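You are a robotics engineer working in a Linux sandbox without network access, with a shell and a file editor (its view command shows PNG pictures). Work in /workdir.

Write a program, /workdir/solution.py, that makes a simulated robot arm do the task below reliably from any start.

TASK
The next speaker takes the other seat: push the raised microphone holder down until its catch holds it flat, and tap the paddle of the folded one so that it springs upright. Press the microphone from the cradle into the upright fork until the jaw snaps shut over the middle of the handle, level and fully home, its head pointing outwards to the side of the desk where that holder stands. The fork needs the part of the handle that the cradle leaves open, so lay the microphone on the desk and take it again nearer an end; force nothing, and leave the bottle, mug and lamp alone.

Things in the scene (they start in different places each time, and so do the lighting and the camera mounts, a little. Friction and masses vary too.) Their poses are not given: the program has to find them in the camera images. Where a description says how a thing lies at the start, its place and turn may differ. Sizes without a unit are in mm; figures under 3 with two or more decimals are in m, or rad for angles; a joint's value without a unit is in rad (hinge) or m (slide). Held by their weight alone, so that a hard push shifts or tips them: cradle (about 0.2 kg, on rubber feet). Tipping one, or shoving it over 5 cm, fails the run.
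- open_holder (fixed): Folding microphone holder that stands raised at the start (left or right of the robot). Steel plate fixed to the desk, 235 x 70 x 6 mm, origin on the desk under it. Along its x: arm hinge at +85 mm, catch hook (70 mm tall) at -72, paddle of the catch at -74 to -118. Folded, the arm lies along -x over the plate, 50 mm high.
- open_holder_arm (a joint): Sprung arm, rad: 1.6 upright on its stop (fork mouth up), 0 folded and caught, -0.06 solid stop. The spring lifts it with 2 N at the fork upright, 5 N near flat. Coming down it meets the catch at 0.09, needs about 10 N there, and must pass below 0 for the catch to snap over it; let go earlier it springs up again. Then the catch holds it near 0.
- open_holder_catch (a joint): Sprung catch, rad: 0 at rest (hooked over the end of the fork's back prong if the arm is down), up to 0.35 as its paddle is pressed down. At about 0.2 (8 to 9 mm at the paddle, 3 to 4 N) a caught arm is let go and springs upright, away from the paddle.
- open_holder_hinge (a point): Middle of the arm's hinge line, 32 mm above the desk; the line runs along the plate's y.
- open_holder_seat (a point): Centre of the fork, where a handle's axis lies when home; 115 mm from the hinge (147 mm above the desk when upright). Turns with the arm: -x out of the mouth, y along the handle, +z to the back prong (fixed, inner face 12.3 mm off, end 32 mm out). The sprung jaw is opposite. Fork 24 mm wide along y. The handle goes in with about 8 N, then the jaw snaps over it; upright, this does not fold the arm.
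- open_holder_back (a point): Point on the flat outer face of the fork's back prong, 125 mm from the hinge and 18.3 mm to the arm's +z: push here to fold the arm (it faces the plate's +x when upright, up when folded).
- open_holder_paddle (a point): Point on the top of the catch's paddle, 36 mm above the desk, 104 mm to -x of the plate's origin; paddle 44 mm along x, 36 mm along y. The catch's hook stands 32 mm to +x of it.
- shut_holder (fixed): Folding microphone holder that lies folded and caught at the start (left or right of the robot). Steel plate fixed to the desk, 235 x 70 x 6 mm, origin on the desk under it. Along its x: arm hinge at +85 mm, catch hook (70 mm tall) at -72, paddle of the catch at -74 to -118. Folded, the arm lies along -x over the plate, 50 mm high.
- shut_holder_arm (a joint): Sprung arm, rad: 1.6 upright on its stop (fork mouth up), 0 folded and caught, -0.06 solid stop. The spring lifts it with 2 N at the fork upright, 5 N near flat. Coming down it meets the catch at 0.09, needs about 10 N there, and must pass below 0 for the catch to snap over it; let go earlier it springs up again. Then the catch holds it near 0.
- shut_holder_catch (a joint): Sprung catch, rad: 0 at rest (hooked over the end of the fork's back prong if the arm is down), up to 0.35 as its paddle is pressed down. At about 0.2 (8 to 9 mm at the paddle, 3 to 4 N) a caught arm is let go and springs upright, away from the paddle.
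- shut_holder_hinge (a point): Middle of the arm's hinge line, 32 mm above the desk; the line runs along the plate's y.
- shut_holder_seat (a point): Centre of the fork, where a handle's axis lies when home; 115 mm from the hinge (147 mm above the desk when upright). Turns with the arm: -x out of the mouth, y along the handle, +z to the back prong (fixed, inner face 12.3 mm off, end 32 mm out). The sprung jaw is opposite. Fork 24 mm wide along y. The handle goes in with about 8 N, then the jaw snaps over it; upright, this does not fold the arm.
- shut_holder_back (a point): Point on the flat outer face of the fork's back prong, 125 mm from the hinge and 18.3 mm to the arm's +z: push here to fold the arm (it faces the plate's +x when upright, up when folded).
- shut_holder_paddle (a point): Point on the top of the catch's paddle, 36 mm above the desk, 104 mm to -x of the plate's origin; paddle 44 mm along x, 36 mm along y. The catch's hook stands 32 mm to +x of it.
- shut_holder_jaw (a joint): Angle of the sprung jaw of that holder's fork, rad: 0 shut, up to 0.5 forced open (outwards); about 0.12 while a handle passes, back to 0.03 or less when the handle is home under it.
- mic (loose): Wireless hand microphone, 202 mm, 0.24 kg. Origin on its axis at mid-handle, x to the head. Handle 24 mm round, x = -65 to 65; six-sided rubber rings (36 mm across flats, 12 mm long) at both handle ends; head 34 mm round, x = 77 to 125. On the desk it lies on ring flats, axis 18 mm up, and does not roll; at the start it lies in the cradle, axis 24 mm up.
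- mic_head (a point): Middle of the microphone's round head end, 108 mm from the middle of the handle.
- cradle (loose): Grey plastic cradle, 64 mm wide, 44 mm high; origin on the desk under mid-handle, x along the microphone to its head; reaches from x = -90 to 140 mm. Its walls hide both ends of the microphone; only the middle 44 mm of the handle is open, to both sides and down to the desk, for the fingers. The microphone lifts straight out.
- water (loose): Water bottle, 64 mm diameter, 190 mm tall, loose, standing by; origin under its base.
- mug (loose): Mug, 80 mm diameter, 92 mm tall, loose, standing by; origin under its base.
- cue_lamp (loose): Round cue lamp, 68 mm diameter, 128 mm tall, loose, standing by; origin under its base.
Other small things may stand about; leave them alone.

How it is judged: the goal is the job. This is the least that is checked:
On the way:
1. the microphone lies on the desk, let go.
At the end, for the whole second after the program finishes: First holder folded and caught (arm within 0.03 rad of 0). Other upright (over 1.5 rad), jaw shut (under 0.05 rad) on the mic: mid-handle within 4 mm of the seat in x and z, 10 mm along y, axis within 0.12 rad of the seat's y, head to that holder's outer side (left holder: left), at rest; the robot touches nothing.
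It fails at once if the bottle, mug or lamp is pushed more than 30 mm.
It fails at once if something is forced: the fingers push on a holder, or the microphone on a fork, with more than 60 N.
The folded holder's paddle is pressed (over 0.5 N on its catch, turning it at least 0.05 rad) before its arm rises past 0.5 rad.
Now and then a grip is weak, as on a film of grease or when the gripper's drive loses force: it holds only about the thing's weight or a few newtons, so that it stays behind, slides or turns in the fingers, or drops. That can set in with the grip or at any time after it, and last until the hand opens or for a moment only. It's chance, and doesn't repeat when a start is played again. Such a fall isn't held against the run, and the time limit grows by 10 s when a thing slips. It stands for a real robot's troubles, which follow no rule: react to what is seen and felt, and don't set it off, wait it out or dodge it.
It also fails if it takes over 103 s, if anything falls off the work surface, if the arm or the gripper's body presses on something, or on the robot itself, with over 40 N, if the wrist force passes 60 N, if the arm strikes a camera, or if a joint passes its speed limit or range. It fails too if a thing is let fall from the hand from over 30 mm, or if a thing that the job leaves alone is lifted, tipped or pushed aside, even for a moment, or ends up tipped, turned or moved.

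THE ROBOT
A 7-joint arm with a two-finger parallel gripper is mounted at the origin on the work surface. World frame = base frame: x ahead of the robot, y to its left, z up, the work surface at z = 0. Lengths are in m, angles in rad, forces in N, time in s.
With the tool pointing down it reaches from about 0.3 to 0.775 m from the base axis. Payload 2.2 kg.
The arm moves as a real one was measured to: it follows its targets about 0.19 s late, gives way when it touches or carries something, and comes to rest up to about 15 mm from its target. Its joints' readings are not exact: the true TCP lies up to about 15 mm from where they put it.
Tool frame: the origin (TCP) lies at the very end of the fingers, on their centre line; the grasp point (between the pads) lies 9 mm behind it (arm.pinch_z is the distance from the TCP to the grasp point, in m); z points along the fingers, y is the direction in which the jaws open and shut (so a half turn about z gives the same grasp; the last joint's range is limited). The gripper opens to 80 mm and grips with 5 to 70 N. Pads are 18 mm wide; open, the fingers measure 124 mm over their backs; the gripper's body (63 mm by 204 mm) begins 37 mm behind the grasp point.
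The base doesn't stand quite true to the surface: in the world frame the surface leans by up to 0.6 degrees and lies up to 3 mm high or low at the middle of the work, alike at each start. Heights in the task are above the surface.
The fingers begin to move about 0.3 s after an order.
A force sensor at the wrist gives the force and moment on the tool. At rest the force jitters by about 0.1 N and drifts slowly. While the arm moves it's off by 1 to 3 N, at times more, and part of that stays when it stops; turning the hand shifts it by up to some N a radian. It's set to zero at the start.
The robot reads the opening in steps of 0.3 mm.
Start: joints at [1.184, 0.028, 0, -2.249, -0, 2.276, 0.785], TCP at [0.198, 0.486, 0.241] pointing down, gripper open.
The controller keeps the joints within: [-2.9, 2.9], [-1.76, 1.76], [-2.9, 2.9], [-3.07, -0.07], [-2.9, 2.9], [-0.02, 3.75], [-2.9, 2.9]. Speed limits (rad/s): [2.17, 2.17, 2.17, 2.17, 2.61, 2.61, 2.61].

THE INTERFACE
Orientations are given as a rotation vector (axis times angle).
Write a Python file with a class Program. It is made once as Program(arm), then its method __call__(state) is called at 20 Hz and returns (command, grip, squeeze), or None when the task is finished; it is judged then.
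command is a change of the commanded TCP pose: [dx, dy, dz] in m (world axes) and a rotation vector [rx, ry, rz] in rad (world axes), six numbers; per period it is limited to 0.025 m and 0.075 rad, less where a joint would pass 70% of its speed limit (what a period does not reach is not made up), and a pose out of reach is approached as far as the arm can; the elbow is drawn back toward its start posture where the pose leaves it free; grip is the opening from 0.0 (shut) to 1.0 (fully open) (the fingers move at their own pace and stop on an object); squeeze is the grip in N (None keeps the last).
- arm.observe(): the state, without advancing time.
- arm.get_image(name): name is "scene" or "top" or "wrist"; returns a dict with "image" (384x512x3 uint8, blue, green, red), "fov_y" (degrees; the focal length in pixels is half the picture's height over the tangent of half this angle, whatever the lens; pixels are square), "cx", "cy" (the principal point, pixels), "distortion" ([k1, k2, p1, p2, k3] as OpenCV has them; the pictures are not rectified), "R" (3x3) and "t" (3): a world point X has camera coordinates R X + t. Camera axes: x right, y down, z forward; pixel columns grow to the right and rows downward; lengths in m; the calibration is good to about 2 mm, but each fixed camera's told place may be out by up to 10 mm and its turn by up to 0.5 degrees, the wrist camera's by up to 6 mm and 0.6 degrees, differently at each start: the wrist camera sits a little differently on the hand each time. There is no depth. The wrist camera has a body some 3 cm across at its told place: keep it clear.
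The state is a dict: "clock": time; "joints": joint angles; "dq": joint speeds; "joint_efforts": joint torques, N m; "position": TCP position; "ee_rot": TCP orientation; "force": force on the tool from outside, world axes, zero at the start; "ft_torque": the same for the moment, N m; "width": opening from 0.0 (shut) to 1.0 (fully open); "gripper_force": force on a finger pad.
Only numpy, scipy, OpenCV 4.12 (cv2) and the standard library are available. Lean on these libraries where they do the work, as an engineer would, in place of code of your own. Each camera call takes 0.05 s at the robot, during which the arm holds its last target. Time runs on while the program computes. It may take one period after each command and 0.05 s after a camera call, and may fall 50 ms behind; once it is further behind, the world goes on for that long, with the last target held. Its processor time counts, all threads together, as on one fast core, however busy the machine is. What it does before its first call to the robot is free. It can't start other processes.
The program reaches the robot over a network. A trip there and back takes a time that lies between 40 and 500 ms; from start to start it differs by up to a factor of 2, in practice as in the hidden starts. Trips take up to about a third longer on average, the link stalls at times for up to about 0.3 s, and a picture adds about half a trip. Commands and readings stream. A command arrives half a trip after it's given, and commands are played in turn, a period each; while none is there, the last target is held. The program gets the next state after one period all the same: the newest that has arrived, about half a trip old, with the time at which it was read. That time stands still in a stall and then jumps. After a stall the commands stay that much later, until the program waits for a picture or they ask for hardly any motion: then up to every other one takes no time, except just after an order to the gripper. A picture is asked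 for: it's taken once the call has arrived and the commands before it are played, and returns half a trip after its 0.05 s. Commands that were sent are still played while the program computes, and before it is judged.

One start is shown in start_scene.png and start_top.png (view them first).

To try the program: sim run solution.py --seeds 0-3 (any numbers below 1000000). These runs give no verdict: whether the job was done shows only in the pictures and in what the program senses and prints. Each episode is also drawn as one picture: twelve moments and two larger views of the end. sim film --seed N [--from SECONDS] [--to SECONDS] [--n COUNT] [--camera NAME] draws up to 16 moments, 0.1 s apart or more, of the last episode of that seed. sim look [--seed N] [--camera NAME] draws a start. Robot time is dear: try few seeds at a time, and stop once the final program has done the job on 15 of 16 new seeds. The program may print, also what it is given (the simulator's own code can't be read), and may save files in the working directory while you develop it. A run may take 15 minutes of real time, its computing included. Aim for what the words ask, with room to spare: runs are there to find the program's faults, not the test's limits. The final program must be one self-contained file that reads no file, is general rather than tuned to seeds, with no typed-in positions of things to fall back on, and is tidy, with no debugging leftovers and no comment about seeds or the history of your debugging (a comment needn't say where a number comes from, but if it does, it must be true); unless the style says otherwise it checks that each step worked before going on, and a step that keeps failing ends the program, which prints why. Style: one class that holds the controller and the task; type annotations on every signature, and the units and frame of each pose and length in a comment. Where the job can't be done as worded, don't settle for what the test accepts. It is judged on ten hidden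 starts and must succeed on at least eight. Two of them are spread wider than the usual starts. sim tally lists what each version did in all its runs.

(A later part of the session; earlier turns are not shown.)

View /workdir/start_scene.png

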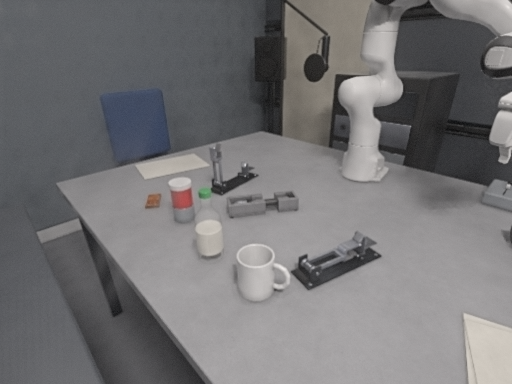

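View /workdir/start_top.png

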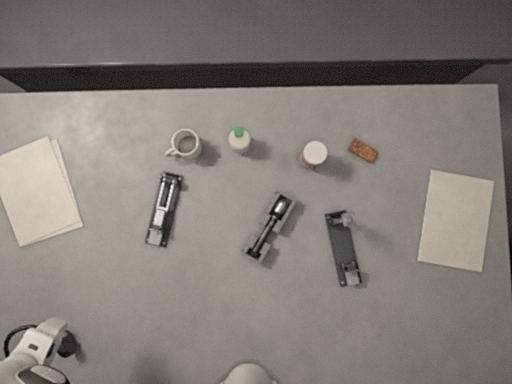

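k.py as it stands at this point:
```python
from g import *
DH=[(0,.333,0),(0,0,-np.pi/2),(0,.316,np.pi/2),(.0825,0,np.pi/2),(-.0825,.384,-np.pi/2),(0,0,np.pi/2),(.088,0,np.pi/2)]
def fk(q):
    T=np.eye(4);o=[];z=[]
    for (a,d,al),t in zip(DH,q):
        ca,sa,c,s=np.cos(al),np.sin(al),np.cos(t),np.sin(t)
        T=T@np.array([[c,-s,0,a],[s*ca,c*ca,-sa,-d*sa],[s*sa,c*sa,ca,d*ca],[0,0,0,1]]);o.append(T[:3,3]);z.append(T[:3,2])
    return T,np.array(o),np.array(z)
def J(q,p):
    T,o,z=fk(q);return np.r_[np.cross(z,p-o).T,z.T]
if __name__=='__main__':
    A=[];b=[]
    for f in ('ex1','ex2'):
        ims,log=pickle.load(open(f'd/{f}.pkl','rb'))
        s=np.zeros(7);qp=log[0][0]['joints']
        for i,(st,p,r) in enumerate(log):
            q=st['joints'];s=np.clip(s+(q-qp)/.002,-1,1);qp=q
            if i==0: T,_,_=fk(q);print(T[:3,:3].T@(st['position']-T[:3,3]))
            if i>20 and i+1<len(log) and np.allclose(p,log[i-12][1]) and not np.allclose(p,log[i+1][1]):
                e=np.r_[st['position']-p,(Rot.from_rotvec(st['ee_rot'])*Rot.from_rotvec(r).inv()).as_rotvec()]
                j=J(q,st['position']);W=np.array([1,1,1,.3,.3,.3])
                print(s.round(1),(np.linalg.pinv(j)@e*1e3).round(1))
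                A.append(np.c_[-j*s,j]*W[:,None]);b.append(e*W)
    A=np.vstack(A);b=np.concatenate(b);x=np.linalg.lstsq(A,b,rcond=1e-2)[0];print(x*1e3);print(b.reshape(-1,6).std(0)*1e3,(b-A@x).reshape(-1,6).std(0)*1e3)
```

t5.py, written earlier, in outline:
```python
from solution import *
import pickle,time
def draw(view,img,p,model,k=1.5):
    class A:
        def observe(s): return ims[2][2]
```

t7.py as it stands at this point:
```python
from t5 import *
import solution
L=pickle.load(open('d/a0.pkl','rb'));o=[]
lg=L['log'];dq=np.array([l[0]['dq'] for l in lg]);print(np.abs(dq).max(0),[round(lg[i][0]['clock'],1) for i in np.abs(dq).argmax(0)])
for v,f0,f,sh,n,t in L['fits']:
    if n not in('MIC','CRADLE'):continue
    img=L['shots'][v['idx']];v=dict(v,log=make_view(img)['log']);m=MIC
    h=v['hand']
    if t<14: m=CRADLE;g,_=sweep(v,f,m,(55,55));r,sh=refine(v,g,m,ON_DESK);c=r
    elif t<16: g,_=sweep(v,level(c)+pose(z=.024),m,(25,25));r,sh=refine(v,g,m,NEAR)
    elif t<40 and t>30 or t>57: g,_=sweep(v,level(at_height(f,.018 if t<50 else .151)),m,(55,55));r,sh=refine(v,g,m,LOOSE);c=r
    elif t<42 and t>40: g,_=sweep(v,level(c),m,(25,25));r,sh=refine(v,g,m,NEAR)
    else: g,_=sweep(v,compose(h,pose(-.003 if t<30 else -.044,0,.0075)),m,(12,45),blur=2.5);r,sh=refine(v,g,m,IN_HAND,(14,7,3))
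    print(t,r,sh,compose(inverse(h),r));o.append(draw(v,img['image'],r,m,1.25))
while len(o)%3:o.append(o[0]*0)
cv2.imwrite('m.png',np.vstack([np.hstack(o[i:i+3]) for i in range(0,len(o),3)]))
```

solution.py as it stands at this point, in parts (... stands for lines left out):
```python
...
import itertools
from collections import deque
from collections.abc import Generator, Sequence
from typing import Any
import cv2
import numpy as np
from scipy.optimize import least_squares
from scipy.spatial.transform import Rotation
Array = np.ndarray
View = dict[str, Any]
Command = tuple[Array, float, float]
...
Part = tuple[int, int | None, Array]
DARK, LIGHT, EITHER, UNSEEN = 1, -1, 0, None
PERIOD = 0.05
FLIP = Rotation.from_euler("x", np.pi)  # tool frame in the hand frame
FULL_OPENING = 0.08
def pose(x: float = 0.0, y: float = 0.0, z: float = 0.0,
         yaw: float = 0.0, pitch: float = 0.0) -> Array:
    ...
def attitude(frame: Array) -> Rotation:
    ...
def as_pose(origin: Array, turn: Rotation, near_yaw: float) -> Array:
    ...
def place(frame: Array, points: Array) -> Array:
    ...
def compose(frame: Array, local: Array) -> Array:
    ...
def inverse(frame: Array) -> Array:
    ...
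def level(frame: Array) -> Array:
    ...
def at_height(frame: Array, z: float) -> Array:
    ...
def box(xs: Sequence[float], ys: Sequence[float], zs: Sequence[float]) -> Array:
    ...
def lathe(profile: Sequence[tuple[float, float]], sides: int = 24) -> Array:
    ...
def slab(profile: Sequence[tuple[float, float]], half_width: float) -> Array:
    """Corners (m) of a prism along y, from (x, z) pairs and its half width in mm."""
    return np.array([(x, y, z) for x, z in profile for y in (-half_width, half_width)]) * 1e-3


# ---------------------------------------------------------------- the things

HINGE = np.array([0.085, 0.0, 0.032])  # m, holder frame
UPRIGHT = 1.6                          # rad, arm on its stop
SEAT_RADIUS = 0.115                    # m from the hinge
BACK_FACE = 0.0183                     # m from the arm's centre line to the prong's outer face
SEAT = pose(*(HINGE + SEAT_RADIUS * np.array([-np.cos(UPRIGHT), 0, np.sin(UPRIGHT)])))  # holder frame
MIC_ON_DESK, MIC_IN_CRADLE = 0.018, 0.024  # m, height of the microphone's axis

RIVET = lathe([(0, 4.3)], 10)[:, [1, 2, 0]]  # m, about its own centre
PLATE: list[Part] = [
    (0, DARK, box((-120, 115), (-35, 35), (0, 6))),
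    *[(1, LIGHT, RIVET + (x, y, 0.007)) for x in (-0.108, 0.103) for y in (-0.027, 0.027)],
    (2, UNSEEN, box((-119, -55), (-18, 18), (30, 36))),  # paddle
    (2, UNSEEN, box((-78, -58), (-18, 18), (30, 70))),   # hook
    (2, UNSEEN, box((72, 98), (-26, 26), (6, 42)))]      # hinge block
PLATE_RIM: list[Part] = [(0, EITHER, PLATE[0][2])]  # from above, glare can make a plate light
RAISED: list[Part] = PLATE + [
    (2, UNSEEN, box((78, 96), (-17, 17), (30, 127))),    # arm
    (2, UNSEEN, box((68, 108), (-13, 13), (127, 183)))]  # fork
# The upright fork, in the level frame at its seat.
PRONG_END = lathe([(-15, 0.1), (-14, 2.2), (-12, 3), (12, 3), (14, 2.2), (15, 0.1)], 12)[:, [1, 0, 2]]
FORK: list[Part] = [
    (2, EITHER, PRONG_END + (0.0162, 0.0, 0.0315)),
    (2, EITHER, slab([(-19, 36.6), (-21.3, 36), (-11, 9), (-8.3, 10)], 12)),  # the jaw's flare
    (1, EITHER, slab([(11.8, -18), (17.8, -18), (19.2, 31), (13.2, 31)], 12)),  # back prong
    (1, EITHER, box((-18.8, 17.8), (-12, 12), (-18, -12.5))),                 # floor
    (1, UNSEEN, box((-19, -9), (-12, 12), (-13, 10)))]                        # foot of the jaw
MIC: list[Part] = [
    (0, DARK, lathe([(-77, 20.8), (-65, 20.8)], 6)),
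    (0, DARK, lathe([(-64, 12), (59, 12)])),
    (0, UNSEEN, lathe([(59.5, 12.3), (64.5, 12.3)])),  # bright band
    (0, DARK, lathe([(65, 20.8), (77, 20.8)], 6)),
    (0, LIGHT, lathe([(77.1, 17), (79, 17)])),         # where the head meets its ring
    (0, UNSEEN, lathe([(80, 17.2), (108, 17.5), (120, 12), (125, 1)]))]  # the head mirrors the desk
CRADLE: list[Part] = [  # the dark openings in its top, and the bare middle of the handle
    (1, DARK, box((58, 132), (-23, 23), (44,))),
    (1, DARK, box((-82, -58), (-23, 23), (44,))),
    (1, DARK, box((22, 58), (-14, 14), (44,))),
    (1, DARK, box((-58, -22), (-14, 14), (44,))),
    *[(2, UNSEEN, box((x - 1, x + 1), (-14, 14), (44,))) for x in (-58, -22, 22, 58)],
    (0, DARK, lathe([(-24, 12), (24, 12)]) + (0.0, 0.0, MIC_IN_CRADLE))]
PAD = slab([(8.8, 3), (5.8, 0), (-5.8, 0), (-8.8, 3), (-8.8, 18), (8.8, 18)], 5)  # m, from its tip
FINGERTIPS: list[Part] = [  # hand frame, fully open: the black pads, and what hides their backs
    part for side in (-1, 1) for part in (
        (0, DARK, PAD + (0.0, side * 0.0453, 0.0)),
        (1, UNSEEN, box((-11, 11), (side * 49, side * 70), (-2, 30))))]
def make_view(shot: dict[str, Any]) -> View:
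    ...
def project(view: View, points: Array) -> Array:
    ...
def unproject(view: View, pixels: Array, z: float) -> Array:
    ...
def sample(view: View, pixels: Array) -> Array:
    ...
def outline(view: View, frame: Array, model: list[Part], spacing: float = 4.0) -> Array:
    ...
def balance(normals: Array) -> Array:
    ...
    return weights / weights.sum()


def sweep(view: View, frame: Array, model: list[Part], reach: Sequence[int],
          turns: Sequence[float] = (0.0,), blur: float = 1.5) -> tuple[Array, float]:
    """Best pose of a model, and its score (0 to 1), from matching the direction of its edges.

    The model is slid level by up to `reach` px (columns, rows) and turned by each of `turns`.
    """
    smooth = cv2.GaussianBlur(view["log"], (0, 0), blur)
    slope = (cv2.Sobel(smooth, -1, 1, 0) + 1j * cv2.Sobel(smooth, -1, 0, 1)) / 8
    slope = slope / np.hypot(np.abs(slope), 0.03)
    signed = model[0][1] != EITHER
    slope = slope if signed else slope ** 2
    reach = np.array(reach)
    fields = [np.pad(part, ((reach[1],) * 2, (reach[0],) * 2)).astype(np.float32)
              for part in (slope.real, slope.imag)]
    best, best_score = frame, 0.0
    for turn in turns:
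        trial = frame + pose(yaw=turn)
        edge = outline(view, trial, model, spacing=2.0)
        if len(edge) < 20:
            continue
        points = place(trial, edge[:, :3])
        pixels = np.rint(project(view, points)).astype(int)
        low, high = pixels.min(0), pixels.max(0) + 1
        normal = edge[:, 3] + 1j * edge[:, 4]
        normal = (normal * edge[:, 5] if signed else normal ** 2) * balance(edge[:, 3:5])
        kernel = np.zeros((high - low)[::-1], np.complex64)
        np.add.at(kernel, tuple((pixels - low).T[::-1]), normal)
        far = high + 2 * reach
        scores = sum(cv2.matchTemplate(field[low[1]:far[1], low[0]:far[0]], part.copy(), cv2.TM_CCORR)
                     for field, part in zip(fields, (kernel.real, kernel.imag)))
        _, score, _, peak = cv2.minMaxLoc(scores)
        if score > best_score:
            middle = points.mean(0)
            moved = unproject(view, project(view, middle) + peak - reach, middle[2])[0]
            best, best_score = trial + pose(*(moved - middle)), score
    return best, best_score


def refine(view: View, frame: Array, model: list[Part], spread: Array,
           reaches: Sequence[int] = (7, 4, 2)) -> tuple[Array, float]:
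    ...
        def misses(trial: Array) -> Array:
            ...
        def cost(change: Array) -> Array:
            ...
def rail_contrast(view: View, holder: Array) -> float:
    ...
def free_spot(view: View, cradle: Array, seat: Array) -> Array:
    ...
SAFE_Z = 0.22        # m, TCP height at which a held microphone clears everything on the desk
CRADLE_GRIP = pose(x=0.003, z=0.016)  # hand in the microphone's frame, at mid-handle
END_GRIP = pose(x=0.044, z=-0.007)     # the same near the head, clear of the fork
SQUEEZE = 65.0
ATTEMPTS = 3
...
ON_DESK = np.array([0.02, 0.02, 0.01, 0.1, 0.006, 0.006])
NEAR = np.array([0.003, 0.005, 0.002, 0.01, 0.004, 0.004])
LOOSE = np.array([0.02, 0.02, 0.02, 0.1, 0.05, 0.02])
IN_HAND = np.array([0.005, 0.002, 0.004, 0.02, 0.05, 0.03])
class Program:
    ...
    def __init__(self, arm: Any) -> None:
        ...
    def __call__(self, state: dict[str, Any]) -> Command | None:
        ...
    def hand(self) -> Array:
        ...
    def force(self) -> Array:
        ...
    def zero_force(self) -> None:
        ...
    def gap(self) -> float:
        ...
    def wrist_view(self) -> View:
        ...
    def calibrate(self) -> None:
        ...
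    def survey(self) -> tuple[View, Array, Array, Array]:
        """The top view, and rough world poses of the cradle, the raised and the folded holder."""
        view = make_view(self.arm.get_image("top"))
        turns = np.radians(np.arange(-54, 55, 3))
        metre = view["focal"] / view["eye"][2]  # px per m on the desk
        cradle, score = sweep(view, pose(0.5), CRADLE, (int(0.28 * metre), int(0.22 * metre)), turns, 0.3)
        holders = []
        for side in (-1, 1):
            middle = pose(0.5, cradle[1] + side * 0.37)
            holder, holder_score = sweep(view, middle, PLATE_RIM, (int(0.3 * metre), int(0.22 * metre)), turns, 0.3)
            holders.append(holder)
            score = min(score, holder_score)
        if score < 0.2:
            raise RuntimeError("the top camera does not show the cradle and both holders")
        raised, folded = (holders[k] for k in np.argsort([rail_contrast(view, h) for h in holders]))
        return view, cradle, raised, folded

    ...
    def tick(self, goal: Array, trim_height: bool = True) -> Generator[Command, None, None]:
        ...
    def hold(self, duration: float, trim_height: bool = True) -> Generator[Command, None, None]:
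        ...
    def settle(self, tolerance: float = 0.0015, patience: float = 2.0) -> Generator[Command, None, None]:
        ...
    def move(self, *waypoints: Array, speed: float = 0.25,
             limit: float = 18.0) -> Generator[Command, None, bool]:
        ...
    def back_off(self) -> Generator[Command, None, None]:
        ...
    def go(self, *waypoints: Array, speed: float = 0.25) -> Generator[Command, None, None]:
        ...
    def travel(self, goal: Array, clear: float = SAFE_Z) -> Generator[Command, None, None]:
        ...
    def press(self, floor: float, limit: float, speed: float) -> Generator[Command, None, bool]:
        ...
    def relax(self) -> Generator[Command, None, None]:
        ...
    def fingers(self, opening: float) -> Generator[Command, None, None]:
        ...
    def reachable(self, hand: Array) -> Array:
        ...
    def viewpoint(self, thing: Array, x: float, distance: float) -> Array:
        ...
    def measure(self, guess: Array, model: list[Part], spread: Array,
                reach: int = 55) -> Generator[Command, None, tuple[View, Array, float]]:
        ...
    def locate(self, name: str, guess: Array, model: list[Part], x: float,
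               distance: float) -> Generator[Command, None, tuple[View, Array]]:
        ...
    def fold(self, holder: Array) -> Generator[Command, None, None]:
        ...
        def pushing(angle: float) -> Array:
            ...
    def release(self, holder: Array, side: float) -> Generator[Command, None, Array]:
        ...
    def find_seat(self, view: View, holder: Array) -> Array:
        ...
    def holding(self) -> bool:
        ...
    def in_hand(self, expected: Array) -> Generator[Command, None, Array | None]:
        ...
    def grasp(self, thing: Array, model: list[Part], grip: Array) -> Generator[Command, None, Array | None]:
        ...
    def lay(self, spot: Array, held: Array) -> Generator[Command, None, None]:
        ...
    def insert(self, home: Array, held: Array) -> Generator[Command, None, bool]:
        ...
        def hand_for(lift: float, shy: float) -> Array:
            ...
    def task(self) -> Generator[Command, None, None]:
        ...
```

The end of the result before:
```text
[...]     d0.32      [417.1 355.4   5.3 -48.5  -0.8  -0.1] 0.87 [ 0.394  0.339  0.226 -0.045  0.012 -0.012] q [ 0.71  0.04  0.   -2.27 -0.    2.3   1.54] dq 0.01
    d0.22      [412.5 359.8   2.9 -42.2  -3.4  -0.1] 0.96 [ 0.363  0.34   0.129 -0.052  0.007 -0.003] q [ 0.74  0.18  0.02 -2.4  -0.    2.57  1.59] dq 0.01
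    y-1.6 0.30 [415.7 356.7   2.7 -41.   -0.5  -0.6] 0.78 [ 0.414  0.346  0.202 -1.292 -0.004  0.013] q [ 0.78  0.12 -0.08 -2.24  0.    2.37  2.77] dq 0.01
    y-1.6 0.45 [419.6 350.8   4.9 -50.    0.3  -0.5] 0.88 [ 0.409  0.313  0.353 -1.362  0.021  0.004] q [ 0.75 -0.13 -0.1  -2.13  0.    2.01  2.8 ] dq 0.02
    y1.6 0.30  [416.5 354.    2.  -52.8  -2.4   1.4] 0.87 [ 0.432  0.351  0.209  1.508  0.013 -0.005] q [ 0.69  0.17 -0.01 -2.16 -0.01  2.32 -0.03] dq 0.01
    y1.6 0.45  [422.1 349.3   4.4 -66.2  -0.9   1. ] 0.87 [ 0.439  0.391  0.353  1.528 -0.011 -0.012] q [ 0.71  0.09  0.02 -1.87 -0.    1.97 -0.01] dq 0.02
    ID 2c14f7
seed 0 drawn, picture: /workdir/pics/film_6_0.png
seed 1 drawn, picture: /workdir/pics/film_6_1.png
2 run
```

```bash
cd /workdir; cp d/run_87506f.pkl d/c0.pkl; cp d/run_2c14f7.pkl d/c1.pkl; cat > cal.py <<'E'
from solution import *
import pickle,sys
from k import fk
np.set_printoptions(precision=1,suppress=True,linewidth=170)
def obs(fn):
    L=pickle.load(open(fn,'rb'));O=[]
    P=np.array([l[3] for l in L['log']]);Q=np.array([l[0]['joints'] for l in L['log']]);T=np.array([l[0]['clock'] for l in L['log']])
    for v,f0,f,sh,n,t in L['fits']:
        if n not in ('PLATE','RAISED','FORK') or sh<.6: continue
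        i=np.argmin(np.linalg.norm((P-v['hand'])*[1,1,1,.2,.2,.2],axis=1)+.002*np.abs(T-t-.2))
        loc=compose(inverse(v['hand']),f);O.append((Q[i],v['hand'],loc,n,int(f[1]>0)))
    return O
def tcp(q):
    T,_,_=fk(q);return T[:3,3]+.2192*T[:3,2],Rotation.from_matrix(T[:3,:3])
def run(O,mode):
    def res(x):
        r=[]
        for q,h,loc,n,k in O:
            if mode=='q':
                p0,R0=tcp(q);p1,R1=tcp(q+x[:7]);p=h[:3]+p1-p0;R=R1*R0.inv()*attitude(h)
            else:
                b=np.arctan2(h[1],h[0]);p=h[:3];R=Rotation.from_rotvec(Rotation.from_euler('z',b).apply([x[0],x[1],0]))*attitude(h)
            R=R*Rotation.from_rotvec([x[7],x[8],0])
            w=p+R.apply(loc[:3]);yaw=(R*attitude(loc)).as_euler('ZYX')[0];g=pose(*x[9+4*k:13+4*k])
            if n=='FORK': g=compose(g,SEAT)
            r+=[*((w-g[:3])*[1e3,1e3,400]),(yaw-g[3])*300]
        return np.r_[r,x[:7]/.03,x[7:9]/.005,x[9:]*1e-3]
    s=least_squares(res,np.zeros(17),loss='soft_l1');print(mode,s.x[:9]*1e3,'rms',s.fun[:4*len(O)].reshape(-1,4).std(0).round(2))
for fs in (['c0'],['c0','a0'],['c1']):
    O=sum((obs(f'd/{f}.pkl') for f in fs),[]);print(fs);run(O,'q');run(O,'t')
E
python3 cal.py
```

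```text
['c0']
q [ -0.1   4.9   9.7  -6.   28.  -15.7  -9.4  -1.5  -4.9] rms [0.9 0.3 0.9 0.4]
t [43.1 16.1 -0.   0.   0.  -0.  -0.  -1.4 -4.3] rms [0.8 0.5 0.8 1.4]
['c0', 'a0']
q [ -1.7   4.3  17.1   6.7  30.7 -14.7 -22.4  -1.7  -4. ] rms [1.1 0.6 0.9 0.4]
t [45.2 11.2  0.   0.  -0.  -0.  -0.  -2.1 -3.9] rms [1.  0.5 0.8 1.3]
['c1']
q [  1.2  -1.6   9.7 -18.2  30.4  -0.3  -7.2   0.5  -2.9] rms [0.9 0.2 0.7 1.1]
t [52.6  1.3 -0.   0.   0.   0.  -0.   0.9 -3.3] rms [1.  0.4 0.8 1.9]
```

```bash
cd /workdir; python3 - <<'E'
s=open('solution.py').read()
def rep(a,b):
    global s
    assert a in s,a
    s=s.replace(a,b)
a=s.index('MIC: list');b=s.index('CRADLE: list')
s=s[:a]+'''HEAD = lathe([(79.1, 17), (108, 17), (114.5, 15.7), (120, 12), (123.7, 6.5), (125, 0.1)])
MIC: list[Part] = [
    (0, DARK, lathe([(-77, 20.8), (-65, 20.8)], 6)),
    (0, DARK, lathe([(-64, 12), (59.9, 12)])),
    (0, LIGHT, lathe([(60, 12.3), (62.5, 12.3)])),  # bright band
    (0, DARK, lathe([(65, 20.8), (77, 20.8)], 6)),
    (0, LIGHT, lathe([(77.1, 17), (79, 17)])),      # where the head meets its ring
    (0, EITHER, HEAD)]                              # from near, the head mirrors the desk
MIC_AFAR: list[Part] = [MIC[0], MIC[1], MIC[3], (0, DARK, HEAD)]
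'''+s[b:]
rep("          turns: Sequence[float] = (0.0,), blur","          variants: Sequence[Array] = (pose(),), blur")
rep("and turned by each of `turns`.","""from its pose plus each variant.""")
rep('''    for turn in turns:
        trial = frame + pose(yaw=turn)
        edge = outline(view, trial, model, spacing=2.0)
''','''    for variant in variants:
        trial = frame + variant
        edge = outline(view, trial, model, spacing=2.0)
        edge = edge[edge[:, 5] != EITHER] if signed else edge
''')
rep("turns = np.radians(np.arange(-54, 55, 3))","turns = [pose(yaw=yaw) for yaw in np.radians(np.arange(-54, 55, 3))]")
open('solution.py','w').write(s)
E
cat > t7.py <<'E'
from t5 import *
import solution
L=pickle.load(open('d/a0.pkl','rb'));o=[]
for v,f0,f,sh,n,t in L['fits']:
    if n not in('MIC','CRADLE'):continue
    img=L['shots'][v['idx']];v=dict(v,log=make_view(img)['log']);m=MIC
    h=v['hand'];t0=time.time();Z=[pose(z=z) for z in (-.006,-.003,0,.003,.006)]
    if t<14: m=CRADLE;g,sc=sweep(v,f,m,(55,55));r,sh=refine(v,g,m,ON_DESK);c=r
    elif t<16: g,sc=sweep(v,level(c)+pose(z=.024),m,(35,35));r,sh=refine(v,g,m,NEAR,(4,2))
    elif t<40 and t>30 or t>57: g,sc=sweep(v,level(at_height(f,.018 if t<50 else .151)),m,(55,55));r,sh=refine(v,g,m,LOOSE);c=r
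    elif t<42 and t>40: g,sc=sweep(v,level(c),m,(35,35),Z);r,sh=refine(v,g,m,NEAR,(4,2))
    else: g,sc=sweep(v,compose(h,pose(-.003 if t<30 else -.044,0,.012)),m,(14,45),Z,blur=2.);r,sh=refine(v,g,m,np.array([.003,.002,.002,.005,.03,.02]),(7,4,2))
    print(t,r,round(sc,2),round(sh,2),compose(inverse(h),r),round(time.time()-t0,2));o.append(draw(v,img['image'],r,m,1.25))
while len(o)%3:o.append(o[0]*0)
cv2.imwrite('m.png',np.vstack([np.hstack(o[i:i+3]) for i in range(0,len(o),3)]))
E
python3 t7.py
```

View /workdir/m.png

```text
13.45 [ 0.6035 -0.0568  0.0024 -0.4188 -0.0018  0.0003] 0.85 0.86 [-0.0527  0.0051 -0.2919  0.008   0.02    0.0143] 0.12
14.975 [ 0.6021 -0.0473  0.0263 -0.4162 -0.0005  0.0001] 0.48 0.67 [-0.0068  0.0112 -0.0492 -0.0051 -0.014   0.0211] 0.06
20.175 [ 0.6106 -0.0492  0.0564 -0.4205 -0.0016 -0.0211] 0.45 0.5 [-0.0095  0.0006  0.0201  0.0062  0.0141 -0.0266] 0.21
39.7083 [ 0.3549  0.0672  0.021  -1.4564 -0.0537  0.0007] 0.71 0.65 [-0.0431  0.0044 -0.2512 -0.0654 -0.0355 -0.0208] 0.06
41.2333 [ 0.3534  0.0751  0.0215 -1.4503 -0.0005 -0.    ] 0.74 0.67 [-0.0437  0.0128 -0.0423 -0.0504 -0.0016 -0.0046] 0.16
46.3667 [ 0.3571  0.077   0.0441 -1.4553 -0.0135  0.0305] 0.91 0.65 [-0.0388  0.0002  0.0165  0.0081 -0.0104  0.0139] 0.14
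49.1083 [ 0.6014 -0.1831  0.2316 -1.367  -0.034   0.0368] 0.91 0.71 [-0.039   0.0002  0.0169  0.0079 -0.0041  0.0176] 0.14
55.2 [ 0.6154 -0.1858  0.1541 -1.4216  0.0014  0.0177] 0.93 0.68 [-0.0388  0.0003  0.0175  0.0088  0.0072  0.0115] 0.15
57.8917 [ 0.6126 -0.1911  0.1472 -1.4439 -0.0143  0.0013] 0.53 0.63 [-0.0129  0.0028 -0.2089 -0.0529 -0.01   -0.0372] 0.06
```

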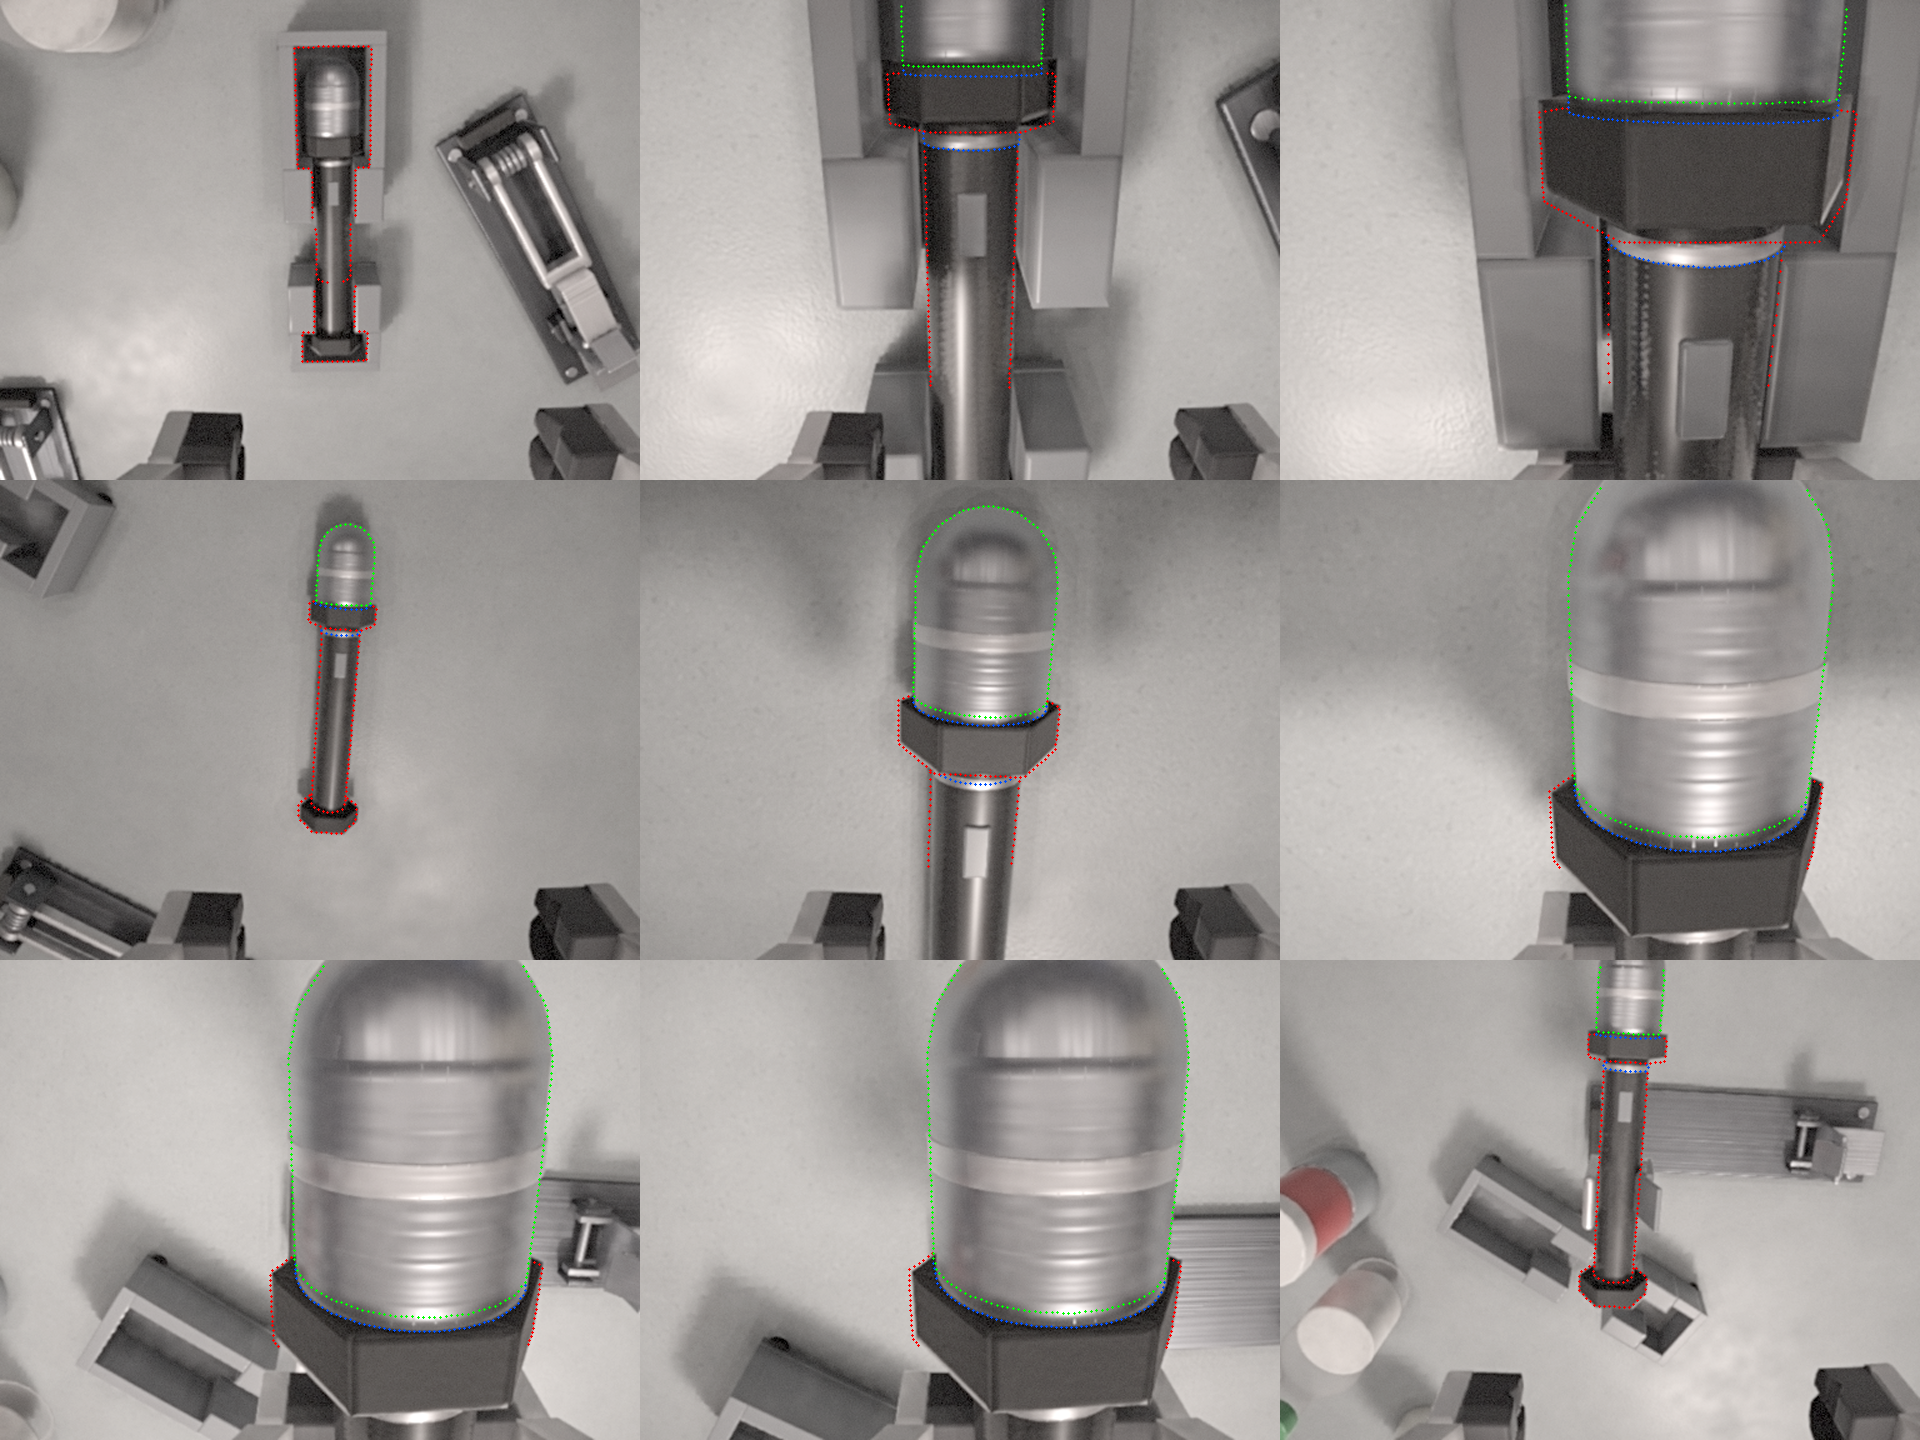

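```bash
cd /workdir; cat > t8.py <<'E'
from t5 import *
L=pickle.load(open('d/c1.pkl','rb'));o=[]
for v,f0,f,sh,n,t in L['fits'][1:4:2]+L['fits'][4:5]:
    img=L['shots'][v['idx']];v=dict(v,log=make_view(img)['log'])
    print(f0,f,sh)
    o.append(draw(v,img['image'],f,PLATE,4)[80:1220,830:1330])
    for re in ((7,4,2),(7,4,2,2),(4,3,2),(5,3,2,2)): print('   ',re,*refine(v,f0,PLATE,ON_DESK,re))
cv2.imwrite('m.png',np.hstack(o))
E
python3 t8.py
```

View /workdir/m.png

```text
[ 0.4242  0.3552  0.     -0.0874  0.      0.    ] [ 0.4215  0.3516  0.0085 -0.0547  0.0009 -0.0001] 0.8558681848298648
    (7, 4, 2) [ 0.4215  0.3516  0.0085 -0.0547  0.0009 -0.0001] 0.8558681848298648
    (7, 4, 2, 2) [ 0.4214  0.3516  0.0082 -0.0547  0.0008 -0.0001] 0.8314829937091791
    (4, 3, 2) [ 0.4233  0.3527 -0.0049 -0.0773 -0.0014 -0.0001] 0.467780280583297
    (5, 3, 2, 2) [ 0.4214  0.3516  0.0082 -0.0549  0.0009 -0.0002] 0.8343756465891201
[ 0.4187  0.3518  0.0085 -0.0547  0.      0.    ] [ 0.4184  0.3517  0.0052 -0.0554 -0.002  -0.0003] 0.9289057026801721
    (7, 4, 2) [ 0.4184  0.3517  0.0052 -0.0554 -0.002  -0.0003] 0.9289057026801721
    (7, 4, 2, 2) [ 0.4183  0.3517  0.0054 -0.0555 -0.0019 -0.0003] 0.9027967833518991
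    (4, 3, 2) [ 0.4183  0.3517  0.0053 -0.0553 -0.0018 -0.0003] 0.9012344976493352
    (5, 3, 2, 2) [ 0.4183  0.3517  0.0054 -0.0556 -0.0018 -0.0003] 0.9207006667451534
[ 0.4187  0.3518  0.0085 -0.0547  0.      0.    ] [ 0.42    0.3516  0.0072 -0.0553 -0.0009 -0.0002] 0.7871548104149613
    (7, 4, 2) [ 0.42    0.3516  0.0072 -0.0553 -0.0009 -0.0002] 0.7871548104149613
    (7, 4, 2, 2) [ 0.4201  0.3516  0.0075 -0.0555 -0.0006 -0.0003] 0.7717919745103557
    (4, 3, 2) [ 0.4201  0.3516  0.0074 -0.0555 -0.0008 -0.0002] 0.7916074663935455
    (5, 3, 2, 2) [ 0.4202  0.3516  0.0076 -0.0556 -0.0006 -0.0002] 0.7841670549842106
```

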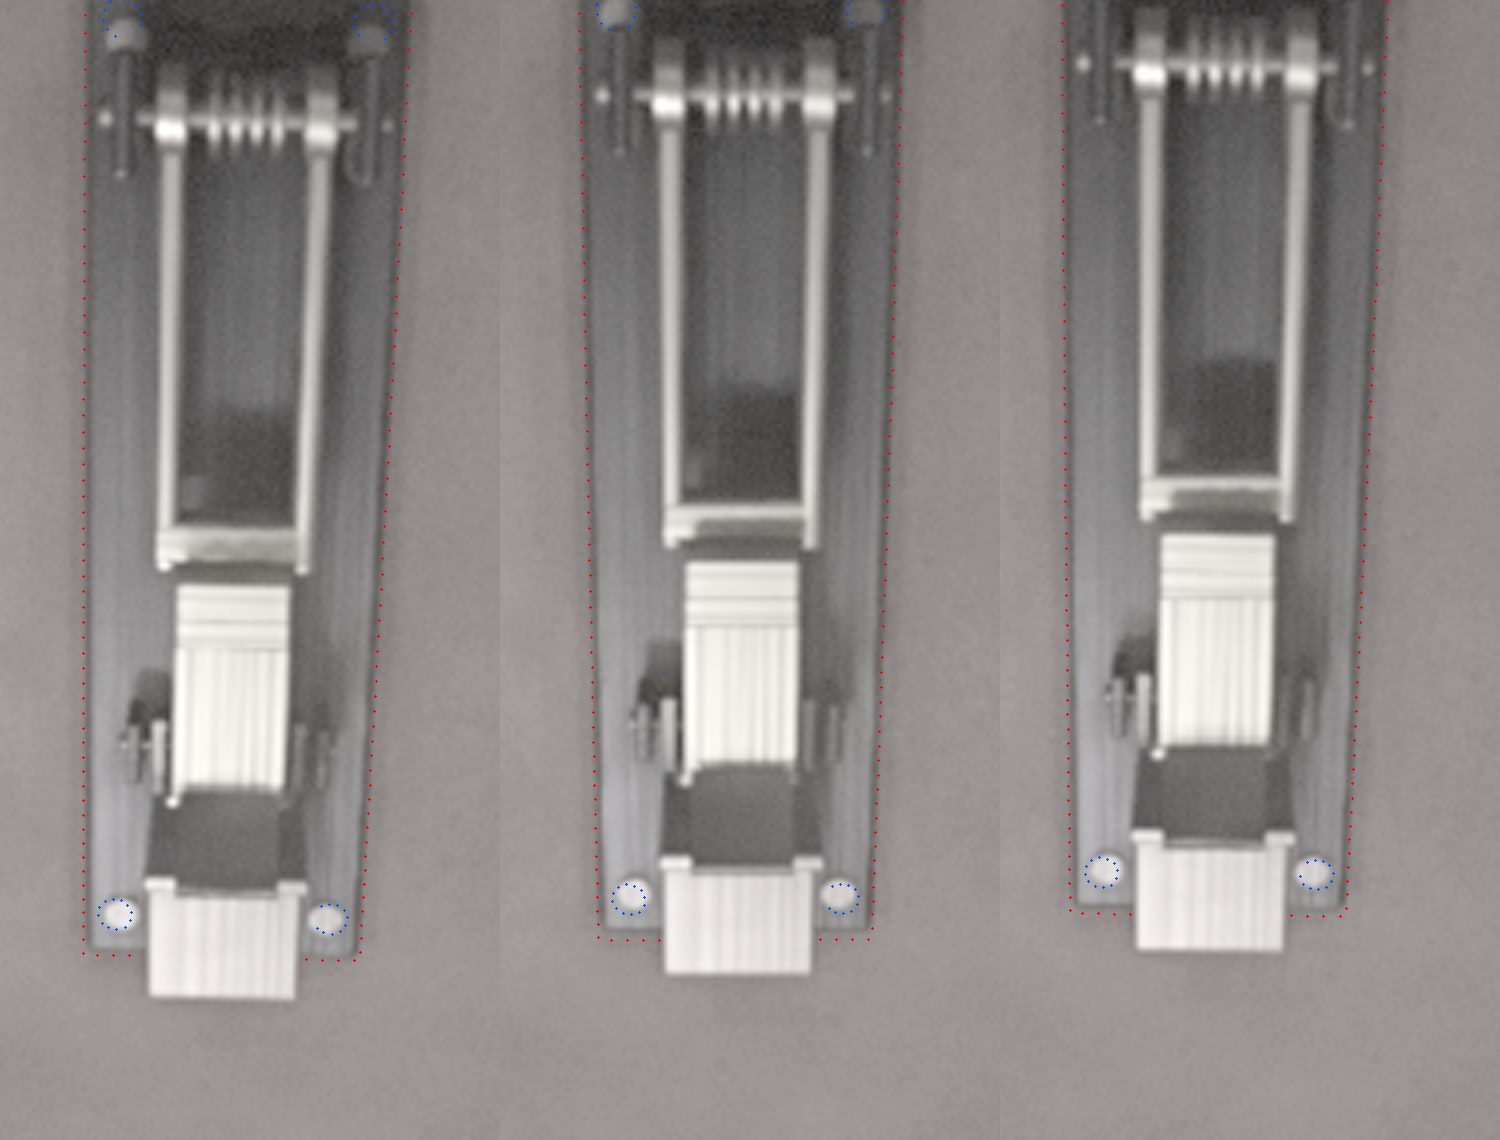

